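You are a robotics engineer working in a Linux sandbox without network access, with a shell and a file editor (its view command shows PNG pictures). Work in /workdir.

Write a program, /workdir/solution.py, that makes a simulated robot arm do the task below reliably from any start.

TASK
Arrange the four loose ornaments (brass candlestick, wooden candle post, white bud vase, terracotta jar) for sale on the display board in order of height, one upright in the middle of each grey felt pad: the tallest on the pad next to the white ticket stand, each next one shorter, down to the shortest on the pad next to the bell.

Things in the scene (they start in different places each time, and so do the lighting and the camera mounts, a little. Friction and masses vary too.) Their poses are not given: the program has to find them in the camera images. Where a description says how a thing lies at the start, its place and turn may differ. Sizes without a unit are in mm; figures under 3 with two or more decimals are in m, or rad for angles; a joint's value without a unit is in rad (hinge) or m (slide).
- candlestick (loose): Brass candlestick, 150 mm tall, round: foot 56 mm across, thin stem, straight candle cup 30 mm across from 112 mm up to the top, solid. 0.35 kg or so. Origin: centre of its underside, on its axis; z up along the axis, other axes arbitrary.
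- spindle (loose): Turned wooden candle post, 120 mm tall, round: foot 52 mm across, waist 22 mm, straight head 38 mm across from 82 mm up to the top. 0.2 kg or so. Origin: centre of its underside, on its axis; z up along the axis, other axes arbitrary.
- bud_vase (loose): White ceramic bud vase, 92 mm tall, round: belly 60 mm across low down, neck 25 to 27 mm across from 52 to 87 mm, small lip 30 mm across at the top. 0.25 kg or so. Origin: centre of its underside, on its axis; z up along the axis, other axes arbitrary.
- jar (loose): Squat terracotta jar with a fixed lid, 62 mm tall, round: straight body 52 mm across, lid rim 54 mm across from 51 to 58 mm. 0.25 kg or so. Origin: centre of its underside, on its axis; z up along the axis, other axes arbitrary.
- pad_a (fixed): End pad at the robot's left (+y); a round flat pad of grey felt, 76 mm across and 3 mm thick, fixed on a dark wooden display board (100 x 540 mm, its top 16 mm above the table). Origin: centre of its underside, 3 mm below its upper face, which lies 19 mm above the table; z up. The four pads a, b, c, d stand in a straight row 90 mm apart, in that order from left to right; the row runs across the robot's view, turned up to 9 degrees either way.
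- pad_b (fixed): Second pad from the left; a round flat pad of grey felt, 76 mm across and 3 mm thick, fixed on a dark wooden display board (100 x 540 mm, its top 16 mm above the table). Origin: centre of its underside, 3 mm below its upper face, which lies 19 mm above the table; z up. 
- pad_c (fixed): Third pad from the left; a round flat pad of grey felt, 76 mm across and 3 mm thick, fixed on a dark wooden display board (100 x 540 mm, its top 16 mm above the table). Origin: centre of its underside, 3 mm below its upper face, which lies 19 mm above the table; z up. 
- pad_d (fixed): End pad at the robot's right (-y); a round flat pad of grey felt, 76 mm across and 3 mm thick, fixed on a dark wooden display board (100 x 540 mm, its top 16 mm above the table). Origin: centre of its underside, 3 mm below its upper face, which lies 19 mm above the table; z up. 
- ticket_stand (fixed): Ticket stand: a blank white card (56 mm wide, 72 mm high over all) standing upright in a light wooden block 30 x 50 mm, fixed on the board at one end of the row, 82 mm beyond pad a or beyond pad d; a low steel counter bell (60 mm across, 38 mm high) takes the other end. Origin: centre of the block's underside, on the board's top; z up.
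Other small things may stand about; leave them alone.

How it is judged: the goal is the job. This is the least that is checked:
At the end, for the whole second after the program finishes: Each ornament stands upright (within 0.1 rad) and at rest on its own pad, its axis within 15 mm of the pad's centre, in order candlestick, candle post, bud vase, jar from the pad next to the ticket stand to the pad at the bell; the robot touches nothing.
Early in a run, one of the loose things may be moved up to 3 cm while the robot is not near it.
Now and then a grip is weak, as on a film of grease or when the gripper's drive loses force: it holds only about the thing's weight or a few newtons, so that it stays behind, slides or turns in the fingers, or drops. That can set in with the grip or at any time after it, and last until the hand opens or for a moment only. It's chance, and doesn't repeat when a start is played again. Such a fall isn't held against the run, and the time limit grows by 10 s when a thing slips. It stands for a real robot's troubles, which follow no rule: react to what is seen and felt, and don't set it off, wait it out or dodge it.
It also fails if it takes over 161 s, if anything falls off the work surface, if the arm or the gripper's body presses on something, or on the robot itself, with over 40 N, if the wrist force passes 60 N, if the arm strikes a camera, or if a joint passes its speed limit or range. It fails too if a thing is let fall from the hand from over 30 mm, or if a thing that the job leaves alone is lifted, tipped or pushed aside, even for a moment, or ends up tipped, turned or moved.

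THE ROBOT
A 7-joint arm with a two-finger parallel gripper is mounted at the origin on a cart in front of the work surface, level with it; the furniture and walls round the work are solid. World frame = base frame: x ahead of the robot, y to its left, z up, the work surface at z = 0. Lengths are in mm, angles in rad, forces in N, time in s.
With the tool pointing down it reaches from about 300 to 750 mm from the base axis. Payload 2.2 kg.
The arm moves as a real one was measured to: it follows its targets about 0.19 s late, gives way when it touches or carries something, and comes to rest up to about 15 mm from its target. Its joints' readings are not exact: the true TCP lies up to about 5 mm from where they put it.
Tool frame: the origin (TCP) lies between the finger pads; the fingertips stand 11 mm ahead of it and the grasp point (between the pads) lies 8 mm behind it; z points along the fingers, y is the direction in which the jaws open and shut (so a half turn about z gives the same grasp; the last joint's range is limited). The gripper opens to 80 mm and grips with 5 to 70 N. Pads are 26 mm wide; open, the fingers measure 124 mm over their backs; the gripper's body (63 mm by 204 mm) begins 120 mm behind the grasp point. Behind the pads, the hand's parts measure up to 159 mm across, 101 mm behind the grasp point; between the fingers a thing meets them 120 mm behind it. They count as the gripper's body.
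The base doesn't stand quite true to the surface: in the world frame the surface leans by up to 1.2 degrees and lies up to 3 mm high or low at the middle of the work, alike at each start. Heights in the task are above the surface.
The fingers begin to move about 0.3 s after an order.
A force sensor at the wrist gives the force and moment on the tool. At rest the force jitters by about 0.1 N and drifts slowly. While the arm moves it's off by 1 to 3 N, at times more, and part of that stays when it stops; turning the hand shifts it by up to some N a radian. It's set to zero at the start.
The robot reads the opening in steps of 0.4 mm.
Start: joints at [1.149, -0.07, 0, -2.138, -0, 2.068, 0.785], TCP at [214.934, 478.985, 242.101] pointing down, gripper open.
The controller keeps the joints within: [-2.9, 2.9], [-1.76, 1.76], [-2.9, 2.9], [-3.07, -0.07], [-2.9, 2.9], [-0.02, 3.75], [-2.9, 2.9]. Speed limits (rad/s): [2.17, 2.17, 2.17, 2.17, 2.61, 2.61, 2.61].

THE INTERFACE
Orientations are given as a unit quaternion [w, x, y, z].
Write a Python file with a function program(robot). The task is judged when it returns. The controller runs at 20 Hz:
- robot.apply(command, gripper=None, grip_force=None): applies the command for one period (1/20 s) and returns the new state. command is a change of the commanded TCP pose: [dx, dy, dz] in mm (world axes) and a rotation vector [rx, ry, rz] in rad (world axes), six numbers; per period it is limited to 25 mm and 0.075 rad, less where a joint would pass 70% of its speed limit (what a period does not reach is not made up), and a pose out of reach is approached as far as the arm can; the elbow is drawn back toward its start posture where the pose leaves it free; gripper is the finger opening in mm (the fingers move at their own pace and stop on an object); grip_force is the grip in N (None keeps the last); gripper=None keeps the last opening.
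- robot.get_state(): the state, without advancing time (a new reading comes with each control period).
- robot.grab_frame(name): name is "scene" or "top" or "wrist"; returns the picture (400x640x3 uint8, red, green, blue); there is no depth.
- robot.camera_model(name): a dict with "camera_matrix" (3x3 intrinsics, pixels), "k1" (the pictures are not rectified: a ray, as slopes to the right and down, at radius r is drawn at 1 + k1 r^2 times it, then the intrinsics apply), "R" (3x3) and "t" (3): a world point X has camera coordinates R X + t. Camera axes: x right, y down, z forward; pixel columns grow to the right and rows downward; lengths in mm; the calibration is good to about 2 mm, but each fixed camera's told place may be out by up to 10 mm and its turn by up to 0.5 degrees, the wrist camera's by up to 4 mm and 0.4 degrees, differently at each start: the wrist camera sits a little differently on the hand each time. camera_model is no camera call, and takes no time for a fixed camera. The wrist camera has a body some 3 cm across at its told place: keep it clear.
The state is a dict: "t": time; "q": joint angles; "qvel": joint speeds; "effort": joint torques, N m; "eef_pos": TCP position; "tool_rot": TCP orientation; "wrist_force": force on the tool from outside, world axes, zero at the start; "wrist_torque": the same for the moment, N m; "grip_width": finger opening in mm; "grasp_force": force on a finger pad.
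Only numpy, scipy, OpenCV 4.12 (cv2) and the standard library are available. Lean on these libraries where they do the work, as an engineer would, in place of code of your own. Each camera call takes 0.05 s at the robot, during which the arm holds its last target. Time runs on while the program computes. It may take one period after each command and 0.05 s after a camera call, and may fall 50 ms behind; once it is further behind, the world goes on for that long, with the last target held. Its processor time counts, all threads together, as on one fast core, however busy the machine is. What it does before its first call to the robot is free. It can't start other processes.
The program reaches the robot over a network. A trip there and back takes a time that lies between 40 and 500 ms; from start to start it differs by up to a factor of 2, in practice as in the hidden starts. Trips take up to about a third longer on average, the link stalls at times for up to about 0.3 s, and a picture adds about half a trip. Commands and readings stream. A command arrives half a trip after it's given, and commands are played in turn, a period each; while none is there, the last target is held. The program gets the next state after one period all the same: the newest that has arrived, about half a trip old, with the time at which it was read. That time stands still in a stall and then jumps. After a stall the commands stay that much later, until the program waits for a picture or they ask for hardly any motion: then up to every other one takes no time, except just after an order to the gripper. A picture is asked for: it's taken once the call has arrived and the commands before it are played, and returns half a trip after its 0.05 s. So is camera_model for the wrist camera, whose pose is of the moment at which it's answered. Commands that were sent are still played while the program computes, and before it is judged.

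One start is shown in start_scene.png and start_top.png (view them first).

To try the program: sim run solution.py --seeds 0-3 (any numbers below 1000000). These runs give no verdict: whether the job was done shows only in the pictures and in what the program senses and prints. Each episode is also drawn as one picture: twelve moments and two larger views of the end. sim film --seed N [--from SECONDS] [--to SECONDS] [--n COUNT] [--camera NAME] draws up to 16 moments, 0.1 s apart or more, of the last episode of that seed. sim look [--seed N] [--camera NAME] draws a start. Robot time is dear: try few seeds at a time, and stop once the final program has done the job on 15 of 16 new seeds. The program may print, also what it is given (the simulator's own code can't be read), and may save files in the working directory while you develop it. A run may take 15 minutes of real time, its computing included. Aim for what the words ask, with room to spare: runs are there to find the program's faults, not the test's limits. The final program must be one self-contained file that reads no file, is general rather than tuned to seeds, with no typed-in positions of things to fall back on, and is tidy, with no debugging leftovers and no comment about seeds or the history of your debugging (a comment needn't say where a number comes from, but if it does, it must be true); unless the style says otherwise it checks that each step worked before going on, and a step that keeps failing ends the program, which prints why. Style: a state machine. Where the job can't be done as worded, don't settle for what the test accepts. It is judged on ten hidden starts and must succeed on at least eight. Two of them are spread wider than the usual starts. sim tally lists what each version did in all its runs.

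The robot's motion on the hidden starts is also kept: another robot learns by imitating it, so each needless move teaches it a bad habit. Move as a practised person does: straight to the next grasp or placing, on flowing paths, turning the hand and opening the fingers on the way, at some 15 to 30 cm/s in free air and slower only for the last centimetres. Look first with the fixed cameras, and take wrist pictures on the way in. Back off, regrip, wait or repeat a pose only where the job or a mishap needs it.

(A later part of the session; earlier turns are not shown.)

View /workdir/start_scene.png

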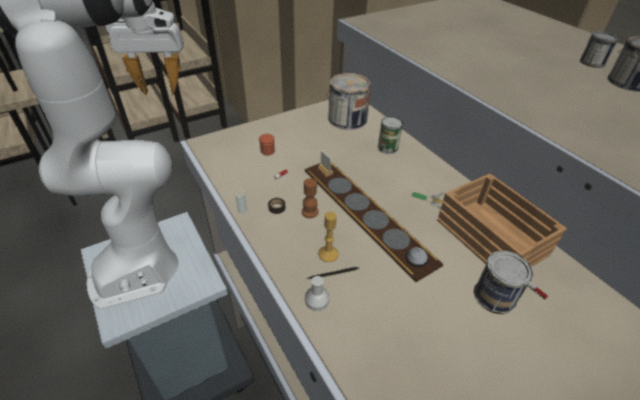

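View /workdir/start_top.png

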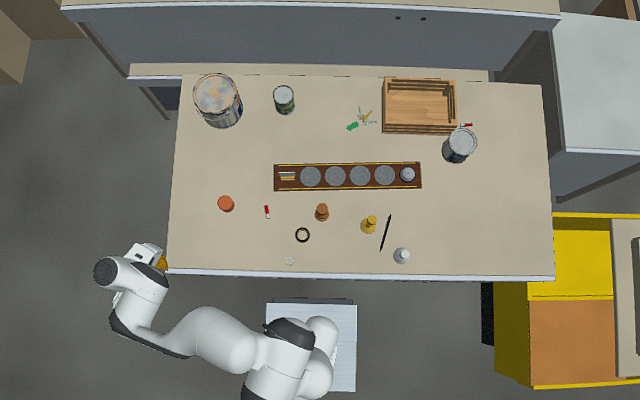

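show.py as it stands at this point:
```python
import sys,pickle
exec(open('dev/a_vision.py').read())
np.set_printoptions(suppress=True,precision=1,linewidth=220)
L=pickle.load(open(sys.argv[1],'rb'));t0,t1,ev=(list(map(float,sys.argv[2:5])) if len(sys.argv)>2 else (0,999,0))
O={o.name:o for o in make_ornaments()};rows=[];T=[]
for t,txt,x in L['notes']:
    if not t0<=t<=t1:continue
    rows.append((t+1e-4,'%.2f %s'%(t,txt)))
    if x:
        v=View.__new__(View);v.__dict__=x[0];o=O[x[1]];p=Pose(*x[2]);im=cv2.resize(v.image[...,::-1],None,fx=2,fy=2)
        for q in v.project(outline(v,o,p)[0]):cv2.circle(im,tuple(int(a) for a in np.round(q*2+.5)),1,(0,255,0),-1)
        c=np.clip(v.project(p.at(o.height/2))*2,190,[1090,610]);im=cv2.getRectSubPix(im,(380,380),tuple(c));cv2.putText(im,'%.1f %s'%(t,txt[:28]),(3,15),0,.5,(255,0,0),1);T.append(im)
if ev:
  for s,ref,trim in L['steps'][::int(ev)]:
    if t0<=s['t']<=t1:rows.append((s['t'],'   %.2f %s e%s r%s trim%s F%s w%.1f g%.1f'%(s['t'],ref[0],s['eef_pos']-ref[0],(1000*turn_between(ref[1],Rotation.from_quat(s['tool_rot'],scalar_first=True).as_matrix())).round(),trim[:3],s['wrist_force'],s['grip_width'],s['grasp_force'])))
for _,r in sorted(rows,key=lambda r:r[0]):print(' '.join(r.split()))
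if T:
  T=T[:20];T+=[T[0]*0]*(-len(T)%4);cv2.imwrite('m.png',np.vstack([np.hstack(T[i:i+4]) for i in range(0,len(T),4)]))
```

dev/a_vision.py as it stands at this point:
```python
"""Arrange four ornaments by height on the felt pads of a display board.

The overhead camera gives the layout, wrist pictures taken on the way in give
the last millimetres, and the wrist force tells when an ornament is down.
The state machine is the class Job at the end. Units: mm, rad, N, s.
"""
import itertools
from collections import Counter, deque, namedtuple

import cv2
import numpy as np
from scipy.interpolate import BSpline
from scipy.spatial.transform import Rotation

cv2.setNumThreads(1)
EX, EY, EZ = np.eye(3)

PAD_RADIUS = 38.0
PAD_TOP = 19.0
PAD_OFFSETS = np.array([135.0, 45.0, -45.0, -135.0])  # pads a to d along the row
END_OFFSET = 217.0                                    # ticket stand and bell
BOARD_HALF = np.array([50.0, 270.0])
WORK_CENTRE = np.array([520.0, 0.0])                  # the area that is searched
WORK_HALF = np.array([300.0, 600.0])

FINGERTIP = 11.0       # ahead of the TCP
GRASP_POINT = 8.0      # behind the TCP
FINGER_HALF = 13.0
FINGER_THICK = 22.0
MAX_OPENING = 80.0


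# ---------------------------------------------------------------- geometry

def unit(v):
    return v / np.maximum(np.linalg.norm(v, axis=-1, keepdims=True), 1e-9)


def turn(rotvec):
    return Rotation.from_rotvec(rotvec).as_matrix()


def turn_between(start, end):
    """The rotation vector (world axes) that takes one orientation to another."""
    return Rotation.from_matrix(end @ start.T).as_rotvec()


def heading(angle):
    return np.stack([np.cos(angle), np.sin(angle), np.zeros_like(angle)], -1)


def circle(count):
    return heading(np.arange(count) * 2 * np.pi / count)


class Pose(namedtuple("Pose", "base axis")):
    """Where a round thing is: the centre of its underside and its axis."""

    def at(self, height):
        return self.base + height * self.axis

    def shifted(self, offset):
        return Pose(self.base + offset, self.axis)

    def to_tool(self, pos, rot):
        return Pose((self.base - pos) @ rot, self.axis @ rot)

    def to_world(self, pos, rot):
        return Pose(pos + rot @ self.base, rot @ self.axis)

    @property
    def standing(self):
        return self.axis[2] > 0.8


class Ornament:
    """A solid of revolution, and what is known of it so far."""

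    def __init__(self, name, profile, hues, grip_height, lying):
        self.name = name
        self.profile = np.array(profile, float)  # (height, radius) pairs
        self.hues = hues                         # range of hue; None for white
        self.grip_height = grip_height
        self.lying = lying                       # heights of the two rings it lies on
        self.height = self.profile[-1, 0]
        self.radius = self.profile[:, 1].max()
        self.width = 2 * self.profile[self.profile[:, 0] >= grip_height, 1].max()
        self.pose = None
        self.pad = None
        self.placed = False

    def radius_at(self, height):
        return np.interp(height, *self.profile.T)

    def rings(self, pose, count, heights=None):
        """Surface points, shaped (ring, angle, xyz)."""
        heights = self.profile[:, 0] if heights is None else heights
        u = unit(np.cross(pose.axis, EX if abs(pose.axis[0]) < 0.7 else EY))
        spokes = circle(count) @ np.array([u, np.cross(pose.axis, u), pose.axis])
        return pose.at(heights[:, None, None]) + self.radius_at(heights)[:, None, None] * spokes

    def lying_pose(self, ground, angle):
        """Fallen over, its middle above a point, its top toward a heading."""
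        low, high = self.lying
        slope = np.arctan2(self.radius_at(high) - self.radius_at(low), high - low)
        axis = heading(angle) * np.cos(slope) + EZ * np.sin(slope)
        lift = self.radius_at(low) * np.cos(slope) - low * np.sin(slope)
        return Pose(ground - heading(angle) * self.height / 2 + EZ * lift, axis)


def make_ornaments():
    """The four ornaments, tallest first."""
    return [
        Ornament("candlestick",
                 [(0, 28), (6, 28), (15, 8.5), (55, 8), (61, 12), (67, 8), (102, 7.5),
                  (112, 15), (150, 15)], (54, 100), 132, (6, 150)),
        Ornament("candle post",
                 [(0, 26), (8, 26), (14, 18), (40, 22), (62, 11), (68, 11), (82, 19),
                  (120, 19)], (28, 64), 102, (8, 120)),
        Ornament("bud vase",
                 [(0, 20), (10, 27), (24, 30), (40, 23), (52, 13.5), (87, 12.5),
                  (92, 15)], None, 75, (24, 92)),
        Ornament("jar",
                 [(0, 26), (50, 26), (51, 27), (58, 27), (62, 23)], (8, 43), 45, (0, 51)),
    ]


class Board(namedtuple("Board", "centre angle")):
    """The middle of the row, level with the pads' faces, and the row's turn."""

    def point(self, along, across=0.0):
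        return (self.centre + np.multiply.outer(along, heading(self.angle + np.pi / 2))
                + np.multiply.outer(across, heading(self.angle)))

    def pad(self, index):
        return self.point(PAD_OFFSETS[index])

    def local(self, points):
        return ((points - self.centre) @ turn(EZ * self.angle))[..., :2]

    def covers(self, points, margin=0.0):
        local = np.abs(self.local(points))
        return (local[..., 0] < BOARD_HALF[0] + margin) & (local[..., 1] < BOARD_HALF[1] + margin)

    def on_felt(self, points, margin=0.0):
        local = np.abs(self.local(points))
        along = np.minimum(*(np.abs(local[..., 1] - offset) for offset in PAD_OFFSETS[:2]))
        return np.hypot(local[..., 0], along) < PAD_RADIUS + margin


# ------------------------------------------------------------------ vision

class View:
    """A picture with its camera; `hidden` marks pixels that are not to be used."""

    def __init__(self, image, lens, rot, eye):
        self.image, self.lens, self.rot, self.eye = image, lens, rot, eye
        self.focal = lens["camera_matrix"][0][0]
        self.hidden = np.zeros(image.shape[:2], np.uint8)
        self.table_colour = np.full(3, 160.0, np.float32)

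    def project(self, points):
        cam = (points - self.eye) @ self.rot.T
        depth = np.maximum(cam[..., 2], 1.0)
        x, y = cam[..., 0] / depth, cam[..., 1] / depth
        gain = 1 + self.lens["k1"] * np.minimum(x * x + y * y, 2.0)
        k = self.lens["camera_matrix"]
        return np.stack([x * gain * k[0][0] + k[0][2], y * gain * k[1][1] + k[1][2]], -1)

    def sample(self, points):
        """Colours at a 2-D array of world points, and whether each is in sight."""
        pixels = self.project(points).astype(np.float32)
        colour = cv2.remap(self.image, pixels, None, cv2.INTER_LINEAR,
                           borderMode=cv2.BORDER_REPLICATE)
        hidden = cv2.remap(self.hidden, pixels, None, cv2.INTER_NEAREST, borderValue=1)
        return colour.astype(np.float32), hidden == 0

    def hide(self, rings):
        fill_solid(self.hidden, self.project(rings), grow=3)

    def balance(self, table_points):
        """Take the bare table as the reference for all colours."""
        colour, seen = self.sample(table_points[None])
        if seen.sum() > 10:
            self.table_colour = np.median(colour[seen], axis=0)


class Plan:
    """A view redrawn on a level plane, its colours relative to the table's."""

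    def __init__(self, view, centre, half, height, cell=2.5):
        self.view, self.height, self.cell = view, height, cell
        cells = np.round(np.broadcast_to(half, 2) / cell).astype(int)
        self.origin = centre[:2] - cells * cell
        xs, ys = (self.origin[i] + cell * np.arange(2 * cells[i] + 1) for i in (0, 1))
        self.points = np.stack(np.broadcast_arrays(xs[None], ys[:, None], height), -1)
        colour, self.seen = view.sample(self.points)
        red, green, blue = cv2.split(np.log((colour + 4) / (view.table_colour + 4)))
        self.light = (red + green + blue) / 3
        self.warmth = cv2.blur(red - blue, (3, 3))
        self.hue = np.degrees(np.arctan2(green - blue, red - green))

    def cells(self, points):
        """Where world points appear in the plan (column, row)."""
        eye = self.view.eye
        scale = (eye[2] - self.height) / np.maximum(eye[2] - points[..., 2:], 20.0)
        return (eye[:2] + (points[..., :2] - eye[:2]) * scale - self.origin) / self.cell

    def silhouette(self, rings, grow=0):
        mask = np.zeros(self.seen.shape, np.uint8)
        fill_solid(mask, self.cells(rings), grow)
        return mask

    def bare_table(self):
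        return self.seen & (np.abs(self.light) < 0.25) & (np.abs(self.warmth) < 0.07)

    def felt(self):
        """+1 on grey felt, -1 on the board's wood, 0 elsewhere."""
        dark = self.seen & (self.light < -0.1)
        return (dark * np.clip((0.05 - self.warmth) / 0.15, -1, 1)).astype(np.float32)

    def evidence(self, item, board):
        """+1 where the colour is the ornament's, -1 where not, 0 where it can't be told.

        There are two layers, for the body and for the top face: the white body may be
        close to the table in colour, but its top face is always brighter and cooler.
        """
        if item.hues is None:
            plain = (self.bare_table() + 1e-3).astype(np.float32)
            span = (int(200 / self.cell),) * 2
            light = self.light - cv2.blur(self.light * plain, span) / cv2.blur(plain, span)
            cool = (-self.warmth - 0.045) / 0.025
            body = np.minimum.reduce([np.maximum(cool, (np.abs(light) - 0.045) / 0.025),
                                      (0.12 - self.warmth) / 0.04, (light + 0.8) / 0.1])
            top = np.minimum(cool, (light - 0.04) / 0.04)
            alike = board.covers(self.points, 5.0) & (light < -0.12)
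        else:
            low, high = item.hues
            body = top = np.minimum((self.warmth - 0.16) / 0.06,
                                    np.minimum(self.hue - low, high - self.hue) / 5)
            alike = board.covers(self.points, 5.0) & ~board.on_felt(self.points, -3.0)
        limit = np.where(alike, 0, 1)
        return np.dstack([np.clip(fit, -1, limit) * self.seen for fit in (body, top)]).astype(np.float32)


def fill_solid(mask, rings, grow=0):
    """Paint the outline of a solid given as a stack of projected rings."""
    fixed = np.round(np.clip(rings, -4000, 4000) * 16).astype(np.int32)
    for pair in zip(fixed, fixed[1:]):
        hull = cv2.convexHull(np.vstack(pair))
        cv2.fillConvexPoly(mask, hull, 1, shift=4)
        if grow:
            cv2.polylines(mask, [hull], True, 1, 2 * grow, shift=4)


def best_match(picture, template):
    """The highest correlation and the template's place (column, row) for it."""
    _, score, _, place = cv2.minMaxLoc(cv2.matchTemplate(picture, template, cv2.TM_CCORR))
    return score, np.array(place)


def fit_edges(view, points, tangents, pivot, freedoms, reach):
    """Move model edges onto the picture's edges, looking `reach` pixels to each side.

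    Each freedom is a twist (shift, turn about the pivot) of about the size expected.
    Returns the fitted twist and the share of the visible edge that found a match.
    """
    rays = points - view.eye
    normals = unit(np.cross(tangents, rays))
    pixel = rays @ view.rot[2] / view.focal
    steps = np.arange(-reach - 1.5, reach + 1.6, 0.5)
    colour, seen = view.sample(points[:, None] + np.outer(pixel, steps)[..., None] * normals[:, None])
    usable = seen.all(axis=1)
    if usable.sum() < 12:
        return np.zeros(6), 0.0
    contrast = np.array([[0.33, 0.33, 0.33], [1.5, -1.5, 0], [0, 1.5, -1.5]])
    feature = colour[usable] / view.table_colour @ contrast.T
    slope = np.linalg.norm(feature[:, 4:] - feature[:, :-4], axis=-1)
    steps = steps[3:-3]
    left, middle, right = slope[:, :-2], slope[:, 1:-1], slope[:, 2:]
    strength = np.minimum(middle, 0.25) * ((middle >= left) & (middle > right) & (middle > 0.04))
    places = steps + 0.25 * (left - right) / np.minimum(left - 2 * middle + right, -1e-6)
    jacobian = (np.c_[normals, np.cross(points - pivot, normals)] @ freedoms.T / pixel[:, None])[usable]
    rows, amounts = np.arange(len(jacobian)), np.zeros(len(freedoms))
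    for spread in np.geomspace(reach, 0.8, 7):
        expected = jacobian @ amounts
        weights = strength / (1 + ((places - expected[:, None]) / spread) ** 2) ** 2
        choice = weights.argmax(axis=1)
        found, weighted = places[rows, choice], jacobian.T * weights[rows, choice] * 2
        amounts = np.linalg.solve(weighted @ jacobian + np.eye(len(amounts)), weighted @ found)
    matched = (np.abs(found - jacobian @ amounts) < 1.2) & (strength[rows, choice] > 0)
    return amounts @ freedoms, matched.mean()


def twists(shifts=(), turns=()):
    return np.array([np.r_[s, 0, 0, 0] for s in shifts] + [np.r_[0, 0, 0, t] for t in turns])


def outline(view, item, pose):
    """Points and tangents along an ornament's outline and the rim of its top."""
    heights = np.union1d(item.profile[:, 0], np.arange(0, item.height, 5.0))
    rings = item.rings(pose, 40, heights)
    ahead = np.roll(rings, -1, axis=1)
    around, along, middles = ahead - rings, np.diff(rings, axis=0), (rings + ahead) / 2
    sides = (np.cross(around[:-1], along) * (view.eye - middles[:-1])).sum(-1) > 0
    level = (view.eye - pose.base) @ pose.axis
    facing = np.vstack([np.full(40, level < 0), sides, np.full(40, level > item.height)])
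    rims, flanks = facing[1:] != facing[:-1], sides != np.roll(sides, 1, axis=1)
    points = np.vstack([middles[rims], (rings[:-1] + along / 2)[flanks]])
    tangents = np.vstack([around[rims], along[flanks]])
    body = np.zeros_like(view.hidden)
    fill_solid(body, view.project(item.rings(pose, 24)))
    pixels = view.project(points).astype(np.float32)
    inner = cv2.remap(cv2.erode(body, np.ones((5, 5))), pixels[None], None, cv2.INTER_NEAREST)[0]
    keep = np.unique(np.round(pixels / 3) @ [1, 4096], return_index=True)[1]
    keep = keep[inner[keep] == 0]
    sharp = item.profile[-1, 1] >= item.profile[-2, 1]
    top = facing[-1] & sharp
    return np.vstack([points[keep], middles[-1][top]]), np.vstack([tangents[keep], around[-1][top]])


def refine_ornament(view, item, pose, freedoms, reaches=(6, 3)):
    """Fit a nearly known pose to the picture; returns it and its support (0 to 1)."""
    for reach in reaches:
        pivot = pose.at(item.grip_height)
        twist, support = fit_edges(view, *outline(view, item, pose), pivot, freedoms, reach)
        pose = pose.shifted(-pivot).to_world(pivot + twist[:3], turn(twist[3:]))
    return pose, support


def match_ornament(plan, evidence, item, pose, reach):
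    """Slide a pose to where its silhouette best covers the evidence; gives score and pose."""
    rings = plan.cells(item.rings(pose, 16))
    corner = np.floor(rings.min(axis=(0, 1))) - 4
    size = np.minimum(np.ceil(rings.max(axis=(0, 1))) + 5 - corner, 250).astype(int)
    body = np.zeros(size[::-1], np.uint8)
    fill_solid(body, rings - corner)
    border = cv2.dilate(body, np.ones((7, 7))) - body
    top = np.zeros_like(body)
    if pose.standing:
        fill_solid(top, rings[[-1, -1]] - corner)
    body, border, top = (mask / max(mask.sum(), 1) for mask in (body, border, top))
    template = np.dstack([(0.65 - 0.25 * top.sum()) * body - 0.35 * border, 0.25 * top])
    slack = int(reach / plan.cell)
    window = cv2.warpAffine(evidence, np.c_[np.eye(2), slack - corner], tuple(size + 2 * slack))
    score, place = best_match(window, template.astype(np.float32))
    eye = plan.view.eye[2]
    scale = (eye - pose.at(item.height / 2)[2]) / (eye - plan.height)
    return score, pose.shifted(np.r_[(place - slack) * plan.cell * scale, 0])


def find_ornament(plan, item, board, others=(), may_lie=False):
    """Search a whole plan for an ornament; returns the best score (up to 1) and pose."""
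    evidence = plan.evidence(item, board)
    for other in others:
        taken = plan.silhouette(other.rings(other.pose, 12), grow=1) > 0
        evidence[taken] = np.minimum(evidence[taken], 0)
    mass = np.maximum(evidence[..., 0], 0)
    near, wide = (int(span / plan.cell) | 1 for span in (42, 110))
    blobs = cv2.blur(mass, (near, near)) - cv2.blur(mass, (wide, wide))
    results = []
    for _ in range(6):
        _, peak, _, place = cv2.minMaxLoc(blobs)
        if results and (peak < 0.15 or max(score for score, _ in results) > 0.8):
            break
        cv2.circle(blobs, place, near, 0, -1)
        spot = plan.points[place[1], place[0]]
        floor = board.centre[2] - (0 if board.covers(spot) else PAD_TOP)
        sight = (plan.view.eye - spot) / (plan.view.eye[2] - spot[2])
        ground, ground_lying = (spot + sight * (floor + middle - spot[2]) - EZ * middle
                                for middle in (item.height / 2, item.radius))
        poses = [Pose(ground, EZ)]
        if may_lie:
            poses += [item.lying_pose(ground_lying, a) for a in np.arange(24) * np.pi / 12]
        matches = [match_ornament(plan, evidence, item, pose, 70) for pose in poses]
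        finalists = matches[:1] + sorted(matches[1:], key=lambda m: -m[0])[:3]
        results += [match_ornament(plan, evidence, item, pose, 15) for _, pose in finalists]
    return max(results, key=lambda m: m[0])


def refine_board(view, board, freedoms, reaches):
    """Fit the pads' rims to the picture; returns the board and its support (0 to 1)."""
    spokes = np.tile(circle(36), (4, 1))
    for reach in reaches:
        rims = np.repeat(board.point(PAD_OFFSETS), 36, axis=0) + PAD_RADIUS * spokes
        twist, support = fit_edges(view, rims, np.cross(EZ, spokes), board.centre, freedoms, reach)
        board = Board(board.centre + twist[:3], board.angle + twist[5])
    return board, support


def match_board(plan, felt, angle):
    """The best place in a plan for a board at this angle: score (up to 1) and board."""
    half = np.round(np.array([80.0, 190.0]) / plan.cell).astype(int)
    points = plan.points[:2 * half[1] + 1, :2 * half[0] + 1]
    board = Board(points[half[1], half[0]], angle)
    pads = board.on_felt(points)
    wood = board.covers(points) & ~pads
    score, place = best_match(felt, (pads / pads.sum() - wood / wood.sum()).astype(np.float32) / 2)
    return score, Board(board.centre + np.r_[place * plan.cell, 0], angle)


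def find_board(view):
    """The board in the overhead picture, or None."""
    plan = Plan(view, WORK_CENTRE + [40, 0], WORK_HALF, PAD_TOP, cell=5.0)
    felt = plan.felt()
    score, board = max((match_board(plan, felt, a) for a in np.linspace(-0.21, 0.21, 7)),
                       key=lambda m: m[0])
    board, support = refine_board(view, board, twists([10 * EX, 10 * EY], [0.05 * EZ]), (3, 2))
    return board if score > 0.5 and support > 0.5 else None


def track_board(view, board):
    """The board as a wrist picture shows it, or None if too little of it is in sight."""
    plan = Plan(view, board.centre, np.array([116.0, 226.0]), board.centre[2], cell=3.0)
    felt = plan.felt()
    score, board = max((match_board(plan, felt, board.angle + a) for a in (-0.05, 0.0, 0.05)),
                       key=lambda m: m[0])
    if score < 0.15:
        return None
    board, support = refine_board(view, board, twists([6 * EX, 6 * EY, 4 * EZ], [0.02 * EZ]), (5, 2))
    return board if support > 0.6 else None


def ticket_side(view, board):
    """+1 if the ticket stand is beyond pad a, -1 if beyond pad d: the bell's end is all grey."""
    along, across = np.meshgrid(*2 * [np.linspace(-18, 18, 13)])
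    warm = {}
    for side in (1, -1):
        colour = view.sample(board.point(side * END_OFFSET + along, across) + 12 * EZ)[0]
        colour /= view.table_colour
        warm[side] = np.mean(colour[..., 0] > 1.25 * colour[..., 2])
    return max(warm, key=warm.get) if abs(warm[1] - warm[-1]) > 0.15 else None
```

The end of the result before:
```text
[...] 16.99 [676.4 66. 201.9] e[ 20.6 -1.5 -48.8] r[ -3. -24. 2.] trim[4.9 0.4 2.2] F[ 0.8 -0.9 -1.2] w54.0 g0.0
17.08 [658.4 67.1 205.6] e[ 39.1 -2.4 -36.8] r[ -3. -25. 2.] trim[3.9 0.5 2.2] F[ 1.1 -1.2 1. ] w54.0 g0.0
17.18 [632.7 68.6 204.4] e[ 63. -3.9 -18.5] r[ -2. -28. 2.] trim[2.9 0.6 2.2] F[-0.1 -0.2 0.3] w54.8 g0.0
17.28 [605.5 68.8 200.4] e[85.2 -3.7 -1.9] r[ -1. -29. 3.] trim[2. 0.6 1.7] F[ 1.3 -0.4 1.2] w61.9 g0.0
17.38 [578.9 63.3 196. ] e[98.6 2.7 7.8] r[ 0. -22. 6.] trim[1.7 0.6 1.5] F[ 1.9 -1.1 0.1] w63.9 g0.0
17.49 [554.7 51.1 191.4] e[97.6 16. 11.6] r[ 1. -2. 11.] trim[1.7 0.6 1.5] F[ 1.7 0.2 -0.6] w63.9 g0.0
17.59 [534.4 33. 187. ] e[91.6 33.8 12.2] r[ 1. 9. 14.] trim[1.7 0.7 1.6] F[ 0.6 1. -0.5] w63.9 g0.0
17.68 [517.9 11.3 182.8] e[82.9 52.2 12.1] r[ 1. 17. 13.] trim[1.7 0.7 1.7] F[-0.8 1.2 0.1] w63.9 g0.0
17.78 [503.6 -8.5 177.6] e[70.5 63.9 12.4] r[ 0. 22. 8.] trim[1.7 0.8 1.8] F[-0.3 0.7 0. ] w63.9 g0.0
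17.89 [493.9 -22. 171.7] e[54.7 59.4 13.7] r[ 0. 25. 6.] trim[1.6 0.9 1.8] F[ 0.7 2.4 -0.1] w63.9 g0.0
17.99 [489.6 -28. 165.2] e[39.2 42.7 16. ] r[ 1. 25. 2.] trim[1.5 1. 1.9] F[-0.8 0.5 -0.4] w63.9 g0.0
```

```bash
cd /workdir; f=$(grep -o '/workdir/data.*pkl' out.txt); python3 show.py $f 6.05 6.45 1; python3 show.py $f 27 40 2;python3 show.py $f | tail -22
```

View /workdir/m.png

View /workdir/pics/film_26_0.png

```text
6.08 [601.5 124. 273.9] e[-37.9 77. -2.8] r[ 8. -15. 115.] trim[-1.5 1. 3.8] F[ 0.6 0.8 -1.9] w34.9 g44.9
6.13 [607.8 111.7 273.9] e[-39.4 76.2 -2.7] r[ 7. -16. 114.] trim[-1.5 1. 3.8] F[-0.6 -0.6 -1.6] w34.9 g44.9
6.18 [614. 99.4 273.9] e[-40.9 75.4 -2.5] r[ 6. -16. 113.] trim[-1.5 1. 3.8] F[-0.3 -1.3 -0.2] w34.1 g45.7
6.24 [620.3 87. 273.9] e[-41.2 72.5 -2.2] r[ 3. -17. 108.] trim[-1.5 1. 3.8] F[-0.8 -0.7 -1.2] w35.3 g14.6
6.29 [626.5 74.7 273.8] e[-42.1 71.8 -1.7] r[ 1. -18. 106.] trim[-1.4 1. 3.9] F[-1. -1.7 -0.6] w35.7 g13.2
6.33 [632.8 62.4 273.1] e[-43.8 73.3 -0.8] r[ -1. -18. 106.] trim[-1.4 1. 3.9] F[-1. -1.2 -0.5] w34.1 g45.2
6.39 [639. 50.1 271.8] e[-43.4 70.5 0.7] r[ -5. -19. 99.] trim[-1.4 1.1 3.9] F[ 0.2 -0.8 -1.9] w33.7 g45.0
6.44 [645.2 37.9 269.9] e[-43.9 70.1 2.7] r[ -7. -19. 96.] trim[-1.3 1.1 3.9] F[-0.3 -0.4 -2.4] w33.7 g45.0
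27.12 [ 438.8 -171.9 52.6] e[ 0.5 -0. 45.8] r[14. -8. 12.] trim[ 2.9 -0.7 4. ] F[ 0.5 -1. -0.3] w80.2 g0.0
27.23 [ 438.8 -171.9 40.2] e[-1.2 3. 51.8] r[14. -5. 11.] trim[ 3.3 -1.6 3.3] F[-0.1 -0.8 -0.5] w80.2 g0.0
27.32 [ 438.8 -171.9 33.5] e[-1.8 4. 55.3] r[14. -3. 10.] trim[ 3.7 -2.5 2.8] F[ 0.4 -0.8 -0.3] w80.2 g0.0
27.43 [ 438.8 -171.9 31.6] e[-0.9 3.8 52.3] r[10. -8. 8.] trim[ 3.9 -3.1 2.2] F[ 0. -1.1 0.9] w80.2 g0.0
27.53 [ 438.8 -171.9 31.6] e[-0.8 3.5 42.3] r[ 6. -10. 8.] trim[ 4. -3.6 1. ] F[ 0.7 -1.1 0.9] w80.2 g0.0
27.63 [ 438.8 -171.9 31.6] e[-1.3 3.2 29.8] r[ 2. -9. 8.] trim[ 4.2 -4.2 -0.6] F[-0.3 -0.8 1.1] w80.2 g0.0
27.73 [ 438.8 -171.9 31.6] e[-1.8 2.5 16.8] r[-1. -5. 7.] trim[ 4.6 -4.8 -2.4] F[ 0.1 -1.3 -0.6] w80.2 g0.0
27.82 [ 438.8 -171.9 31.6] e[-2.8 2. 7.2] r[-2. -1. 6.] trim[ 5.1 -5.2 -3.7] F[ 0.3 -1. -0.7] w80.2 g0.0
27.93 [ 438.8 -171.9 31.6] e[-3.8 1.9 1.4] r[-3. 3. 4.] trim[ 5.8 -5.6 -4.2] F[ 0.1 -1.6 -0.7] w80.2 g0.0
28.02 [ 438.8 -171.9 31.6] e[-4.1 1.7 -0.3] r[-2. 4. 2.] trim[ 6.6 -5.9 -4.1] F[ 0.2 -1.1 -0.2] w80.2 g0.0
28.12 [ 438.8 -171.9 31.6] e[-3.7 1.4 -0.2] r[-2. 3. -0.] trim[ 7.4 -6.2 -4.1] F[ 0.3 -0.8 -0. ] w80.2 g0.0
28.23 [ 438.8 -171.9 31.6] e[-3.2 1. -0.2] r[-2. 2. -2.] trim[ 8.1 -6.4 -4.1] F[-0. -1.1 0.2] w80.2 g0.0
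28.32 [ 438.8 -171.9 31.6] e[-2.8 0.6 -0.8] r[-2. 2. -4.] trim[ 8.6 -6.6 -3.9] F[ 0.1 -1.1 0.2] w80.2 g0.0
28.42 [ 438.8 -171.9 31.6] e[-2.4 0.2 -1.7] r[-2. 3. -5.] trim[ 9.1 -6.6 -3.6] F[-0.2 -1.1 0.3] w80.2 g0.0
28.42 [ 438.8 -171.9 31.6] e[-2.4 0.2 -1.7] r[-2. 3. -5.] trim[ 9.1 -6.6 -3.6] F[-0.2 -1.1 0.3] w80.2 g0.0
28.42 [ 438.8 -171.9 31.6] e[-2.4 0.2 -1.7] r[-2. 3. -5.] trim[ 9.1 -6.6 -3.6] F[-0.2 -1.1 0.3] w80.2 g0.0
28.73 [ 438.8 -171.9 31.6] e[ 0.1 -1.2 -2.6] r[-2. 2. -6.] trim[ 9.2 -6.4 -3.1] F[ 0.2 -0.8 -0.1] w80.2 g0.0
28.82 [ 438.8 -171.9 31.6] e[ 0.8 -1.4 -2.6] r[-2. 1. -6.] trim[ 9. -6.1 -2.6] F[-0.2 -1.2 -0.2] w79.0 g0.0
28.92 [ 438.8 -171.9 31.6] e[ 1.3 -1.5 -2.4] r[-2. 0. -6.] trim[ 8.8 -5.8 -2.1] F[ 0. -1.2 -0.1] w71.5 g0.0
29.02 [ 438.8 -171.9 31.6] e[ 1.8 -1.5 -2.3] r[-2. -0. -6.] trim[ 8.5 -5.5 -1.6] F[ 0.2 -0.8 0.1] w61.1 g0.0
29.12 [ 438.8 -171.9 31.6] e[ 1.9 -1.5 -2.3] r[-1. -1. -6.] trim[ 8.3 -5.4 -1.4] F[ 1.4 0.1 -0.3] w51.2 g3.7
29.17 == carry jar
29.23 [ 438.8 -171.9 33.7] e[ 2.1 -1.6 -4.3] r[-1. -1. -6.] trim[ 8.1 -5.2 -1.2] F[-0.6 -1.5 0.4] w48.4 g45.0
29.33 [ 438.8 -171.9 40.4] e[ 2.1 -1.5 -11. ] r[-1. -1. -6.] trim[ 7.7 -4.9 -0.7] F[-0.6 -1.4 1. ] w48.4 g45.0
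29.43 [ 438.8 -171.9 55.8] e[ 2.1 -1.5 -26.5] r[-1. -1. -6.] trim[ 7.3 -4.6 -0.2] F[-0.6 -1.5 1. ] w48.4 g45.0
29.52 [ 438.8 -171.9 76. ] e[ 2.1 -1.5 -46.6] r[-0. -1. -7.] trim[ 6.8 -4.3 0.2] F[-0.5 -1.4 0.7] w48.4 g45.0
29.62 [ 440.5 -172.1 89.8] e[ 0.4 -1.3 -60.5] r[ 0. -2. -11.] trim[ 6.4 -4. 0.6] F[-0.5 -1.4 0.7] w48.4 g45.0
29.73 [ 449.7 -173.4 99.6] e[ -8.5 0.2 -70.2] r[ 0. -2. -36.] trim[ 6.1 -3.8 1. ] F[-0.1 -1.3 -1.7] w48.4 g45.0
29.82 [ 468.4 -176.1 106.3] e[-26.2 3.1 -76.1] r[ 0. -4. -107.] trim[ 5.9 -3.7 1.7] F[-0. -0.4 -2.8] w48.4 g45.0
29.93 [ 488. -178.9 108.6] e[-43.6 6. -72.1] r[ 0. -6. -208.] trim[ 5.4 -3.6 3.1] F[ 0.3 -0.6 -3.8] w48.4 g45.0
30.02 [ 504.2 -181.2 109.3] e[-58.1 8.4 -60.1] r[ 2. -5. -308.] trim[ 4.6 -3.5 4.8] F[-0.4 -1.2 -3. ] w48.4 g45.0
30.12 [ 518.7 -183.2 109.9] e[-69.8 10.3 -42.4] r[ 3. -8. -405.] trim[ 3.9 -3.5 6. ] F[-0.8 -1.2 -0.8] w48.4 g45.0
30.15 [ 532.4 -185.2 110.5] e[-82.5 12.1 -38.4] r[ 4. -9. -503.] trim[ 3.8 -3.5 6.5] F[-1.3 -1.5 -1.3] w48.4 g45.0
30.15 [ 545.7 -187.1 111.1] e[-95.9 14. -39. ] r[ 4. -9. -602.] trim[ 3.8 -3.5 6.5] F[-1.3 -1.5 -1.3] w48.4 g45.0
30.43 [ 559.2 -189. 111.6] e[-79.7 14.3 -2.8] r[ 2. -26. -555.] trim[ 4.5 -3.8 6.7] F[ 0.3 -1.4 -2.1] w48.4 g45.0
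30.53 [ 573.2 -191. 112.2] e[-76.8 14.7 2.5] r[ 2. -30. -549.] trim[ 5.4 -4.4 6.2] F[ 0.4 -1.7 -0.7] w48.4 g45.0
30.62 [ 588.4 -193.1 112.8] e[-79.7 15.4 3.2] r[ 2. -29. -562.] trim[ 6.4 -5. 5.5] F[-0.5 -1.7 -2.3] w48.4 g45.0
30.73 [ 606.1 -195.6 113.5] e[-82.6 15.7 2.4] r[ 2. -27. -549.] trim[ 7.5 -5.6 4.8] F[-1.1 -0.1 -2.2] w48.4 g45.0
30.82 [ 626.8 -198.6 113.4] e[-90.1 16.4 1.9] r[ 1. -26. -528.] trim[ 8.4 -6.2 4.3] F[ 0.4 -0.8 -2.1] w48.4 g45.0
30.93 [ 641.6 -200.7 111.9] e[-90.6 16.1 3.3] r[ -0. -23. -448.] trim[ 9.2 -6.6 3.9] F[-0. -1.3 -1.4] w48.4 g45.0
31.02 [ 647.8 -201.6 108.5] e[-84.1 14.9 7.2] r[ -2. -21. -359.] trim[ 9.9 -6.9 3.7] F[ 0.2 -0.5 -3. ] w48.4 g45.0
31.12 [ 648. -201.6 100.6] e[-70.7 12.7 15.9] r[ -3. -18. -266.] trim[10.6 -7.2 3.5] F[ 0. -1.4 -2.4] w48.4 g45.0
31.23 [ 648. -201.6 92.8] e[-51.3 9.5 24.7] r[ -4. -13. -150.] trim[11.5 -7.5 3.1] F[ 0.8 0.7 -2.2] w48.4 g45.0
31.23 == set_down jar
32.07 load 1.00 0 0 Pose(base=([-2.03, 0. , 34.73]), axis=([-0., 0., -1.])) Pose(base=([-4.91, -0.69, 31.59]), axis=([ 0.01, 0. , -1. ]))
32.07 board Board(centre=([660.13, -67.89, 18.93]), angle=(-0.10055275405010444))
32.17 [ 649.2 -202.3 85. ] e[ 6.5 -1.8 4.5] r[ 4. 5. 27.] trim[10. -7. 3.1] F[ 0.4 -0.5 -1.6] w48.4 g45.0
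32.27 [ 650.9 -203.4 72.4] e[ 5. -0.9 17.2] r[ 4. 4. 27.] trim[ 8.4 -6.5 3.1] F[ 0.3 -0.6 -1.9] w48.4 g45.0
32.36 [ 651.3 -203.6 63.6] e[ 4.3 -0.5 25.5] r[ 4. 5. 27.] trim[ 7. -6. 3.1] F[ 0.6 -0.5 -1.5] w48.4 g45.0
32.47 [ 651.3 -203.6 58.4] e[ 2.8 0. 26. ] r[ 6. 12. 27.] trim[ 5.9 -5.7 3.1] F[-0. -0.3 -0.5] w48.4 g45.0
32.56 [ 651.3 -203.6 55.2] e[ 1.4 0.6 21.1] r[ 9. 18. 27.] trim[ 5.4 -5.7 3.1] F[ 0.3 -0.2 -1.6] w48.4 g45.0
32.67 [ 651.3 -203.6 52.7] e[ 1.3 0.9 12.8] r[11. 20. 27.] trim[ 5.2 -5.8 3.1] F[ 0.6 -0.9 -2.8] w48.4 g45.0
32.76 [ 651.3 -203.6 50.2] e[1.4 0.5 7.8] r[11. 20. 27.] trim[ 4.9 -6. 3.1] F[ 0.6 -0.5 -1.7] w48.4 g45.0
32.86 [ 651.3 -203.6 47.7] e[ 1.4 -0.2 5.2] r[11. 19. 26.] trim[ 4.6 -5.9 3.1] F[ 0.4 -0.6 -2.7] w48.4 g45.0
32.96 [ 651.3 -203.6 45.2] e[ 1.3 -1.1 5.3] r[ 9. 15. 24.] trim[ 4.3 -5.8 3.1] F[ 0.6 -0.6 -1.9] w48.4 g45.0
33.06 [ 651.3 -203.6 42.7] e[ 2.3 -1.7 7.5] r[ 7. 11. 21.] trim[ 3.9 -5.4 3.1] F[-0.2 -0. 0.9] w48.4 g45.0
33.17 [ 651.3 -203.6 40.3] e[ 3.4 -2.2 9.8] r[ 5. 6. 16.] trim[ 3.3 -5. 3.1] F[-0.5 0.5 4.3] w48.4 g45.0
33.17 == release jar
33.27 [ 651.3 -203.6 50.1] e[ 4.2 -2.5 -0.2] r[ 2. 2. 12.] trim[ 3.3 -5. 3.1] F[-0.7 0.3 5.8] w48.4 g45.0
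33.36 [ 651.3 -203.6 50.1] e[ 4.5 -2.5 -0.2] r[-1. -1. 8.] trim[ 3.3 -5. 3.1] F[-1. 0.2 6.8] w48.4 g45.0
33.47 [ 651.3 -203.6 50.1] e[ 4.4 -2.5 0.1] r[-3. -3. 5.] trim[ 3.3 -5. 3.1] F[ 0.3 -0.3 1. ] w48.4 g45.0
33.56 [ 651.3 -203.6 50.1] e[ 4.5 -2.5 0.1] r[-5. -4. 4.] trim[ 3.3 -5. 3.1] F[ 0.5 -0.3 1.2] w48.4 g45.0
33.83 released 1.00 Pose(base=([ 650.98, -204.59, 17.85]), axis=([0., 0., 1.]))
33.83 board Board(centre=([658.79, -66.66, 20.7 ]), angle=(-0.10275830149294693))
33.83 == choose jar
33.83 == finish jar
33.89 [ 651.3 -203.6 51.2] e[ 3.7 -3.1 -2.1] r[-7. -3. 3.] trim[ 3. -4.7 3.2] F[ 0.6 -0.7 0.4] w74.6 g0.0
33.98 [ 651.3 -203.6 58.9] e[ 3.6 -3.3 -9.9] r[-7. -3. 3.] trim[ 2.2 -4.1 3.4] F[ 0.6 -0.5 0.2] w77.4 g0.0
34.09 [ 651.3 -203.6 74.4] e[ 3.6 -3.3 -25.4] r[-7. -3. 3.] trim[ 1.5 -3.4 3.6] F[ 0.7 -0.5 0.1] w77.8 g0.0
34.18 [ 651.3 -203.6 95.8] e[ 3.9 -3.4 -46. ] r[-8. -4. 3.] trim[ 0.8 -2.7 3.8] F[ 0.3 -0.5 -0.7] w77.8 g0.0
34.28 [ 651.3 -203.6 111.3] e[ 5.7 -3.9 -56.8] r[-10. -11. 3.] trim[-0.2 -2. 3.8] F[ 0.2 -0.5 -1. ] w77.8 g0.0
34.38 [ 651.3 -203.6 119. ] e[ 8. -4.6 -52.9] r[-14. -20. 3.] trim[-1.1 -1.4 3.8] F[ 0. -1. -0.8] w77.8 g0.0
18.47 track bud vase 0.84 0.94 Pose(base=([483.18, -26.28, -4.25]), axis=([-0.04, 0.02, 1. ]))
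18.47 track jar 0.94 0.97 Pose(base=([ 442.59, -182.44, -5.28]), axis=([0.02, 0.03, 1. ]))
20.37 == carry bud vase
21.97 == set_down bud vase
22.20 load 0.90 0 0 Pose(base=([ 3.27, 0. , 67.47]), axis=([-0.04, -0. , -1. ])) Pose(base=([ 3.58, 0.01, 65.03]), axis=([-0.05, -0. , -1. ]))
22.20 board Board(centre=([664. , -68.01, 22.34]), angle=(-0.10268112314407202))
23.44 == release bud vase
24.36 released 0.98 Pose(base=([ 659.33, -111.71, 17.28]), axis=([-0.01, 0. , 1. ]))
24.36 board Board(centre=([664. , -67.53, 23.09]), angle=(-0.10124409546090861))
24.36 == choose bud vase
24.36 == approach jar
26.45 == grasp jar
26.68 track jar 0.96 0.86 Pose(base=([ 438.96, -171.97, -5.37]), axis=([-0., 0., 1.]))
29.17 == carry jar
31.23 == set_down jar
32.07 load 1.00 0 0 Pose(base=([-2.03, 0. , 34.73]), axis=([-0., 0., -1.])) Pose(base=([-4.91, -0.69, 31.59]), axis=([ 0.01, 0. , -1. ]))
32.07 board Board(centre=([660.13, -67.89, 18.93]), angle=(-0.10055275405010444))
33.17 == release jar
33.83 released 1.00 Pose(base=([ 650.98, -204.59, 17.85]), axis=([0., 0., 1.]))
33.83 board Board(centre=([658.79, -66.66, 20.7 ]), angle=(-0.10275830149294693))
33.83 == choose jar
33.83 == finish jar
```

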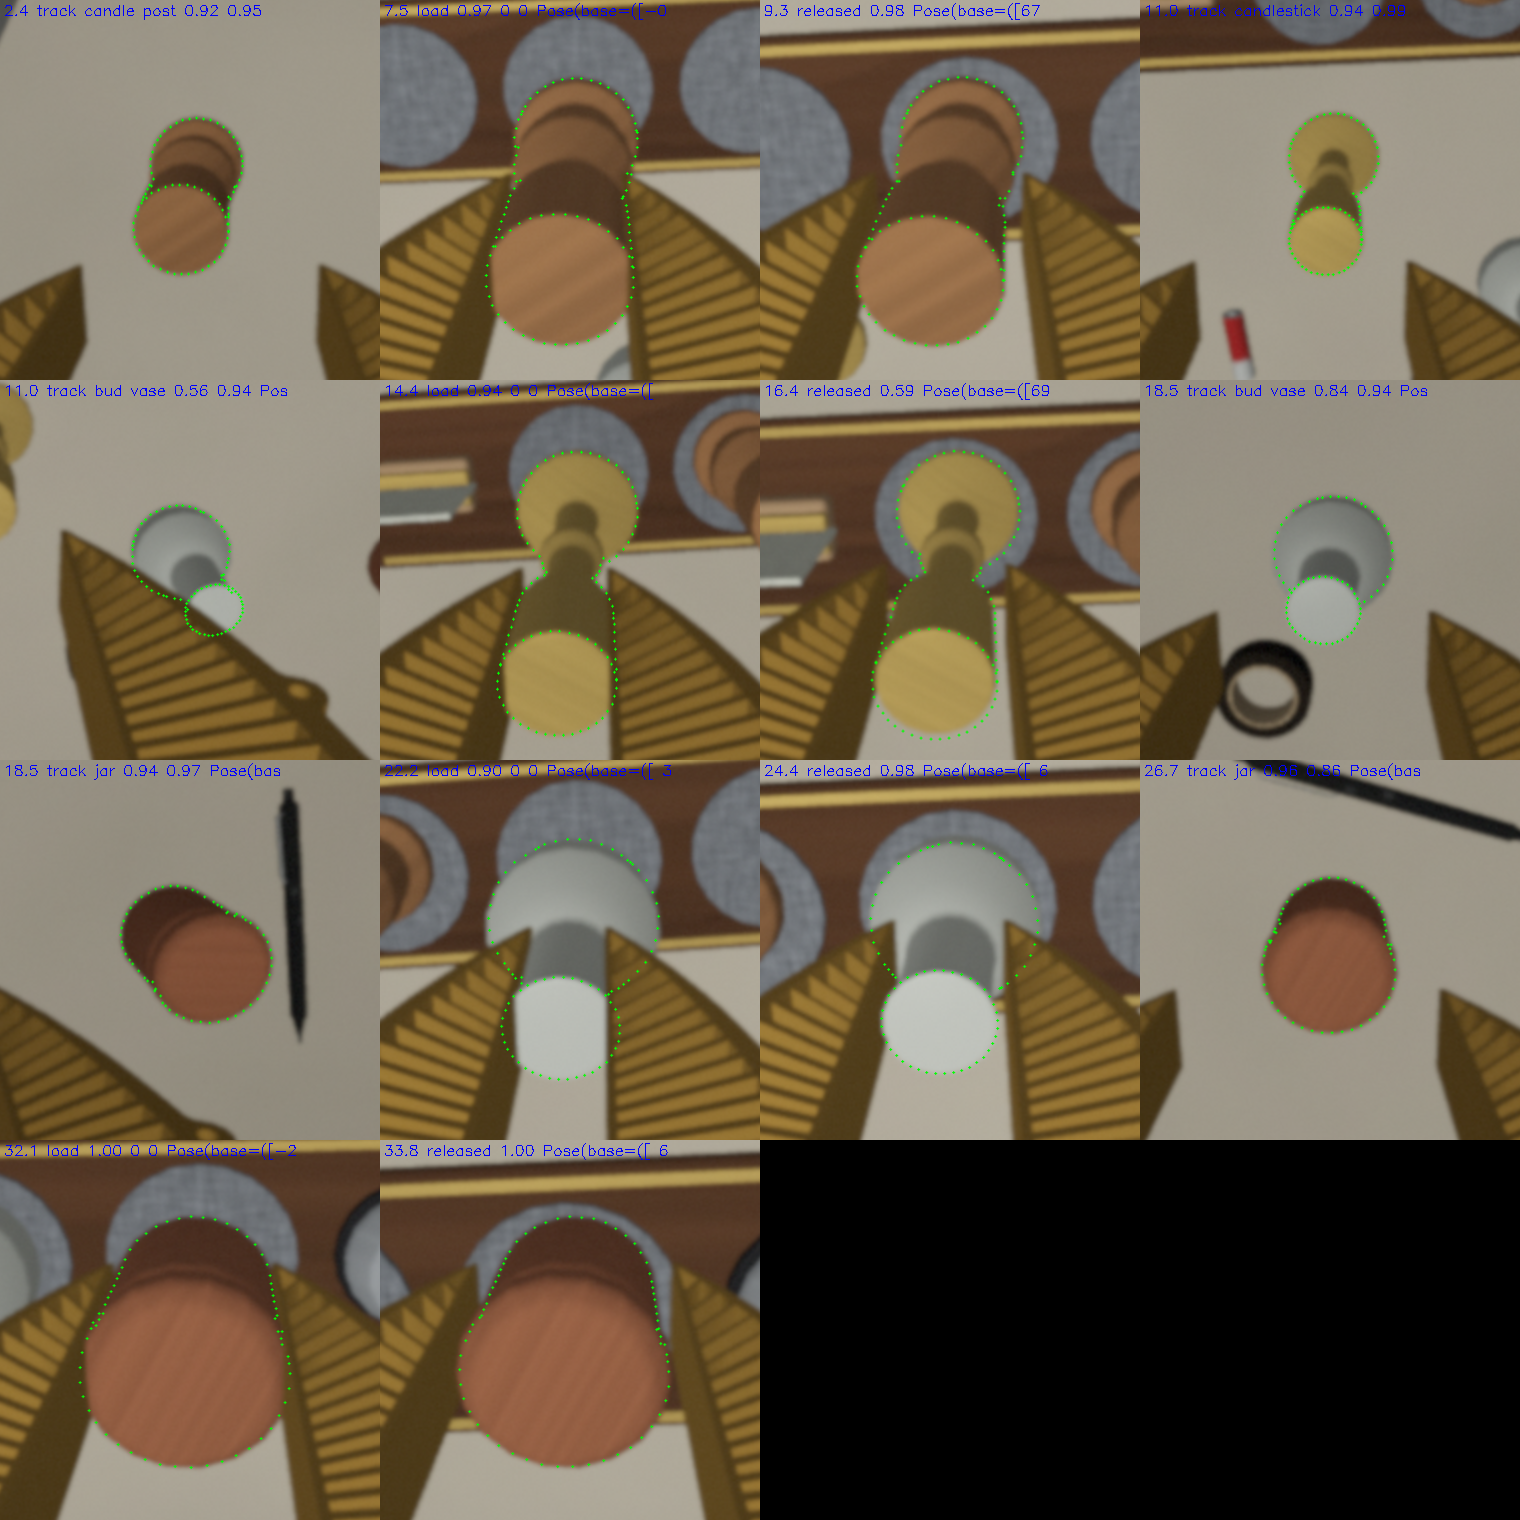

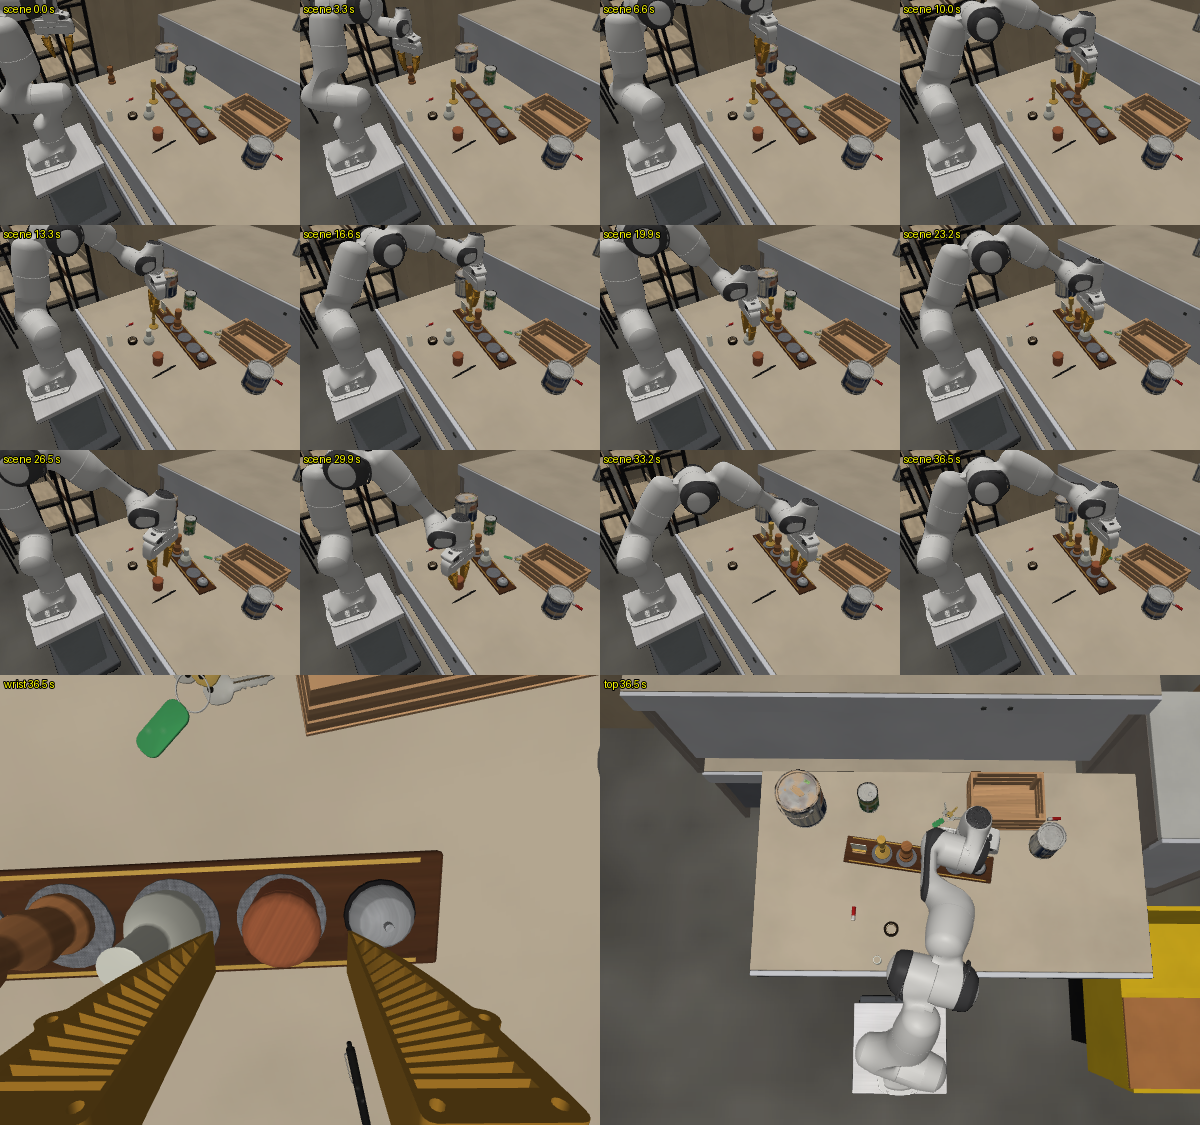

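```bash
cd /workdir; cat > t8.py <<'E'
import sys,pickle
src=open('dev/a_vision.py').read()
L=pickle.load(open(sys.argv[1],'rb'))
for g in(1,1.6,2.2):
  exec(src.replace("    feature = colour[usable] / view.table_colour @ contrast.T\n","    lin=(colour[usable] / view.table_colour)**G\n    feature = lin/G/(lin.mean(axis=(1,2),keepdims=True)+.01)**(1-1/G) @ contrast.T\n"));G=g
  np.set_printoptions(suppress=True,precision=1,linewidth=220)
  O={o.name:o for o in make_ornaments()};r=[]
  for t,txt,x in L['notes']:
    if x:
        v=View.__new__(View);v.__dict__=dict(x[0],hidden=x[0]['hidden'].copy());o=O[x[1]];p=Pose(*x[2])
        p,s=refine_ornament(v,o,p,twists([6*EX,6*EY,3*EZ],[.02*EX,.02*EY]),(6,3,3));b=None
        if txt[0]!='t':v.hide(o.rings(p,12));b=track_board(v,Board(*L['board']))
        r.append('%s %.2f %.1f'%(txt[:4],s,p.base[2])+(' b%.1f'%b.centre[2] if b else ''))
  print(g,' | '.join(r))
print(sorted({round(s[0]['grip_width'],1) for s in L['steps'] if s[0]['grasp_force']>40}))
E
python3 t8.py $(grep -o '/workdir/data.*pkl' out.txt)
```

```text
1 trac 0.95 -8.2 | load 0.97 73.2 b21.4 | rele 1.00 17.6 b22.8 | trac 0.99 -9.0 | trac 0.94 -0.1 | load 0.91 73.8 b26.3 | rele 0.98 16.7 b24.3 | trac 0.91 -7.1 | trac 0.98 -5.1 | load 0.88 70.6 b20.2 | rele 0.98 16.2 b21.7 | trac 0.93 -4.0 | load 1.00 56.3 b18.4 | rele 1.00 18.0 b20.6
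1.6 trac 0.95 -6.7 | load 0.98 73.3 b21.3 | rele 1.00 17.8 b23.0 | trac 1.00 -7.9 | trac 0.91 -0.0 | load 0.93 73.5 b26.1 | rele 0.97 16.8 b24.1 | trac 0.89 -7.7 | trac 0.97 -3.1 | load 0.88 70.0 b20.6 | rele 0.98 15.9 b22.1 | trac 0.93 -2.1 | load 1.00 56.9 b18.8 | rele 1.00 18.6 b20.5
2.2 trac 0.97 -5.8 | load 0.98 73.5 b21.0 | rele 1.00 18.2 b23.0 | trac 1.00 -6.6 | trac 0.94 0.0 | load 0.94 73.4 b25.7 | rele 0.98 16.9 b23.9 | trac 0.90 -8.3 | trac 0.95 -1.7 | load 0.90 69.7 b20.7 | rele 0.98 15.5 b22.0 | trac 0.89 -0.6 | load 1.00 57.4 b19.2 | rele 1.00 19.1 b20.8
[22.2, 25.4, 33.7, 34.1, 34.9, 48.4]
```

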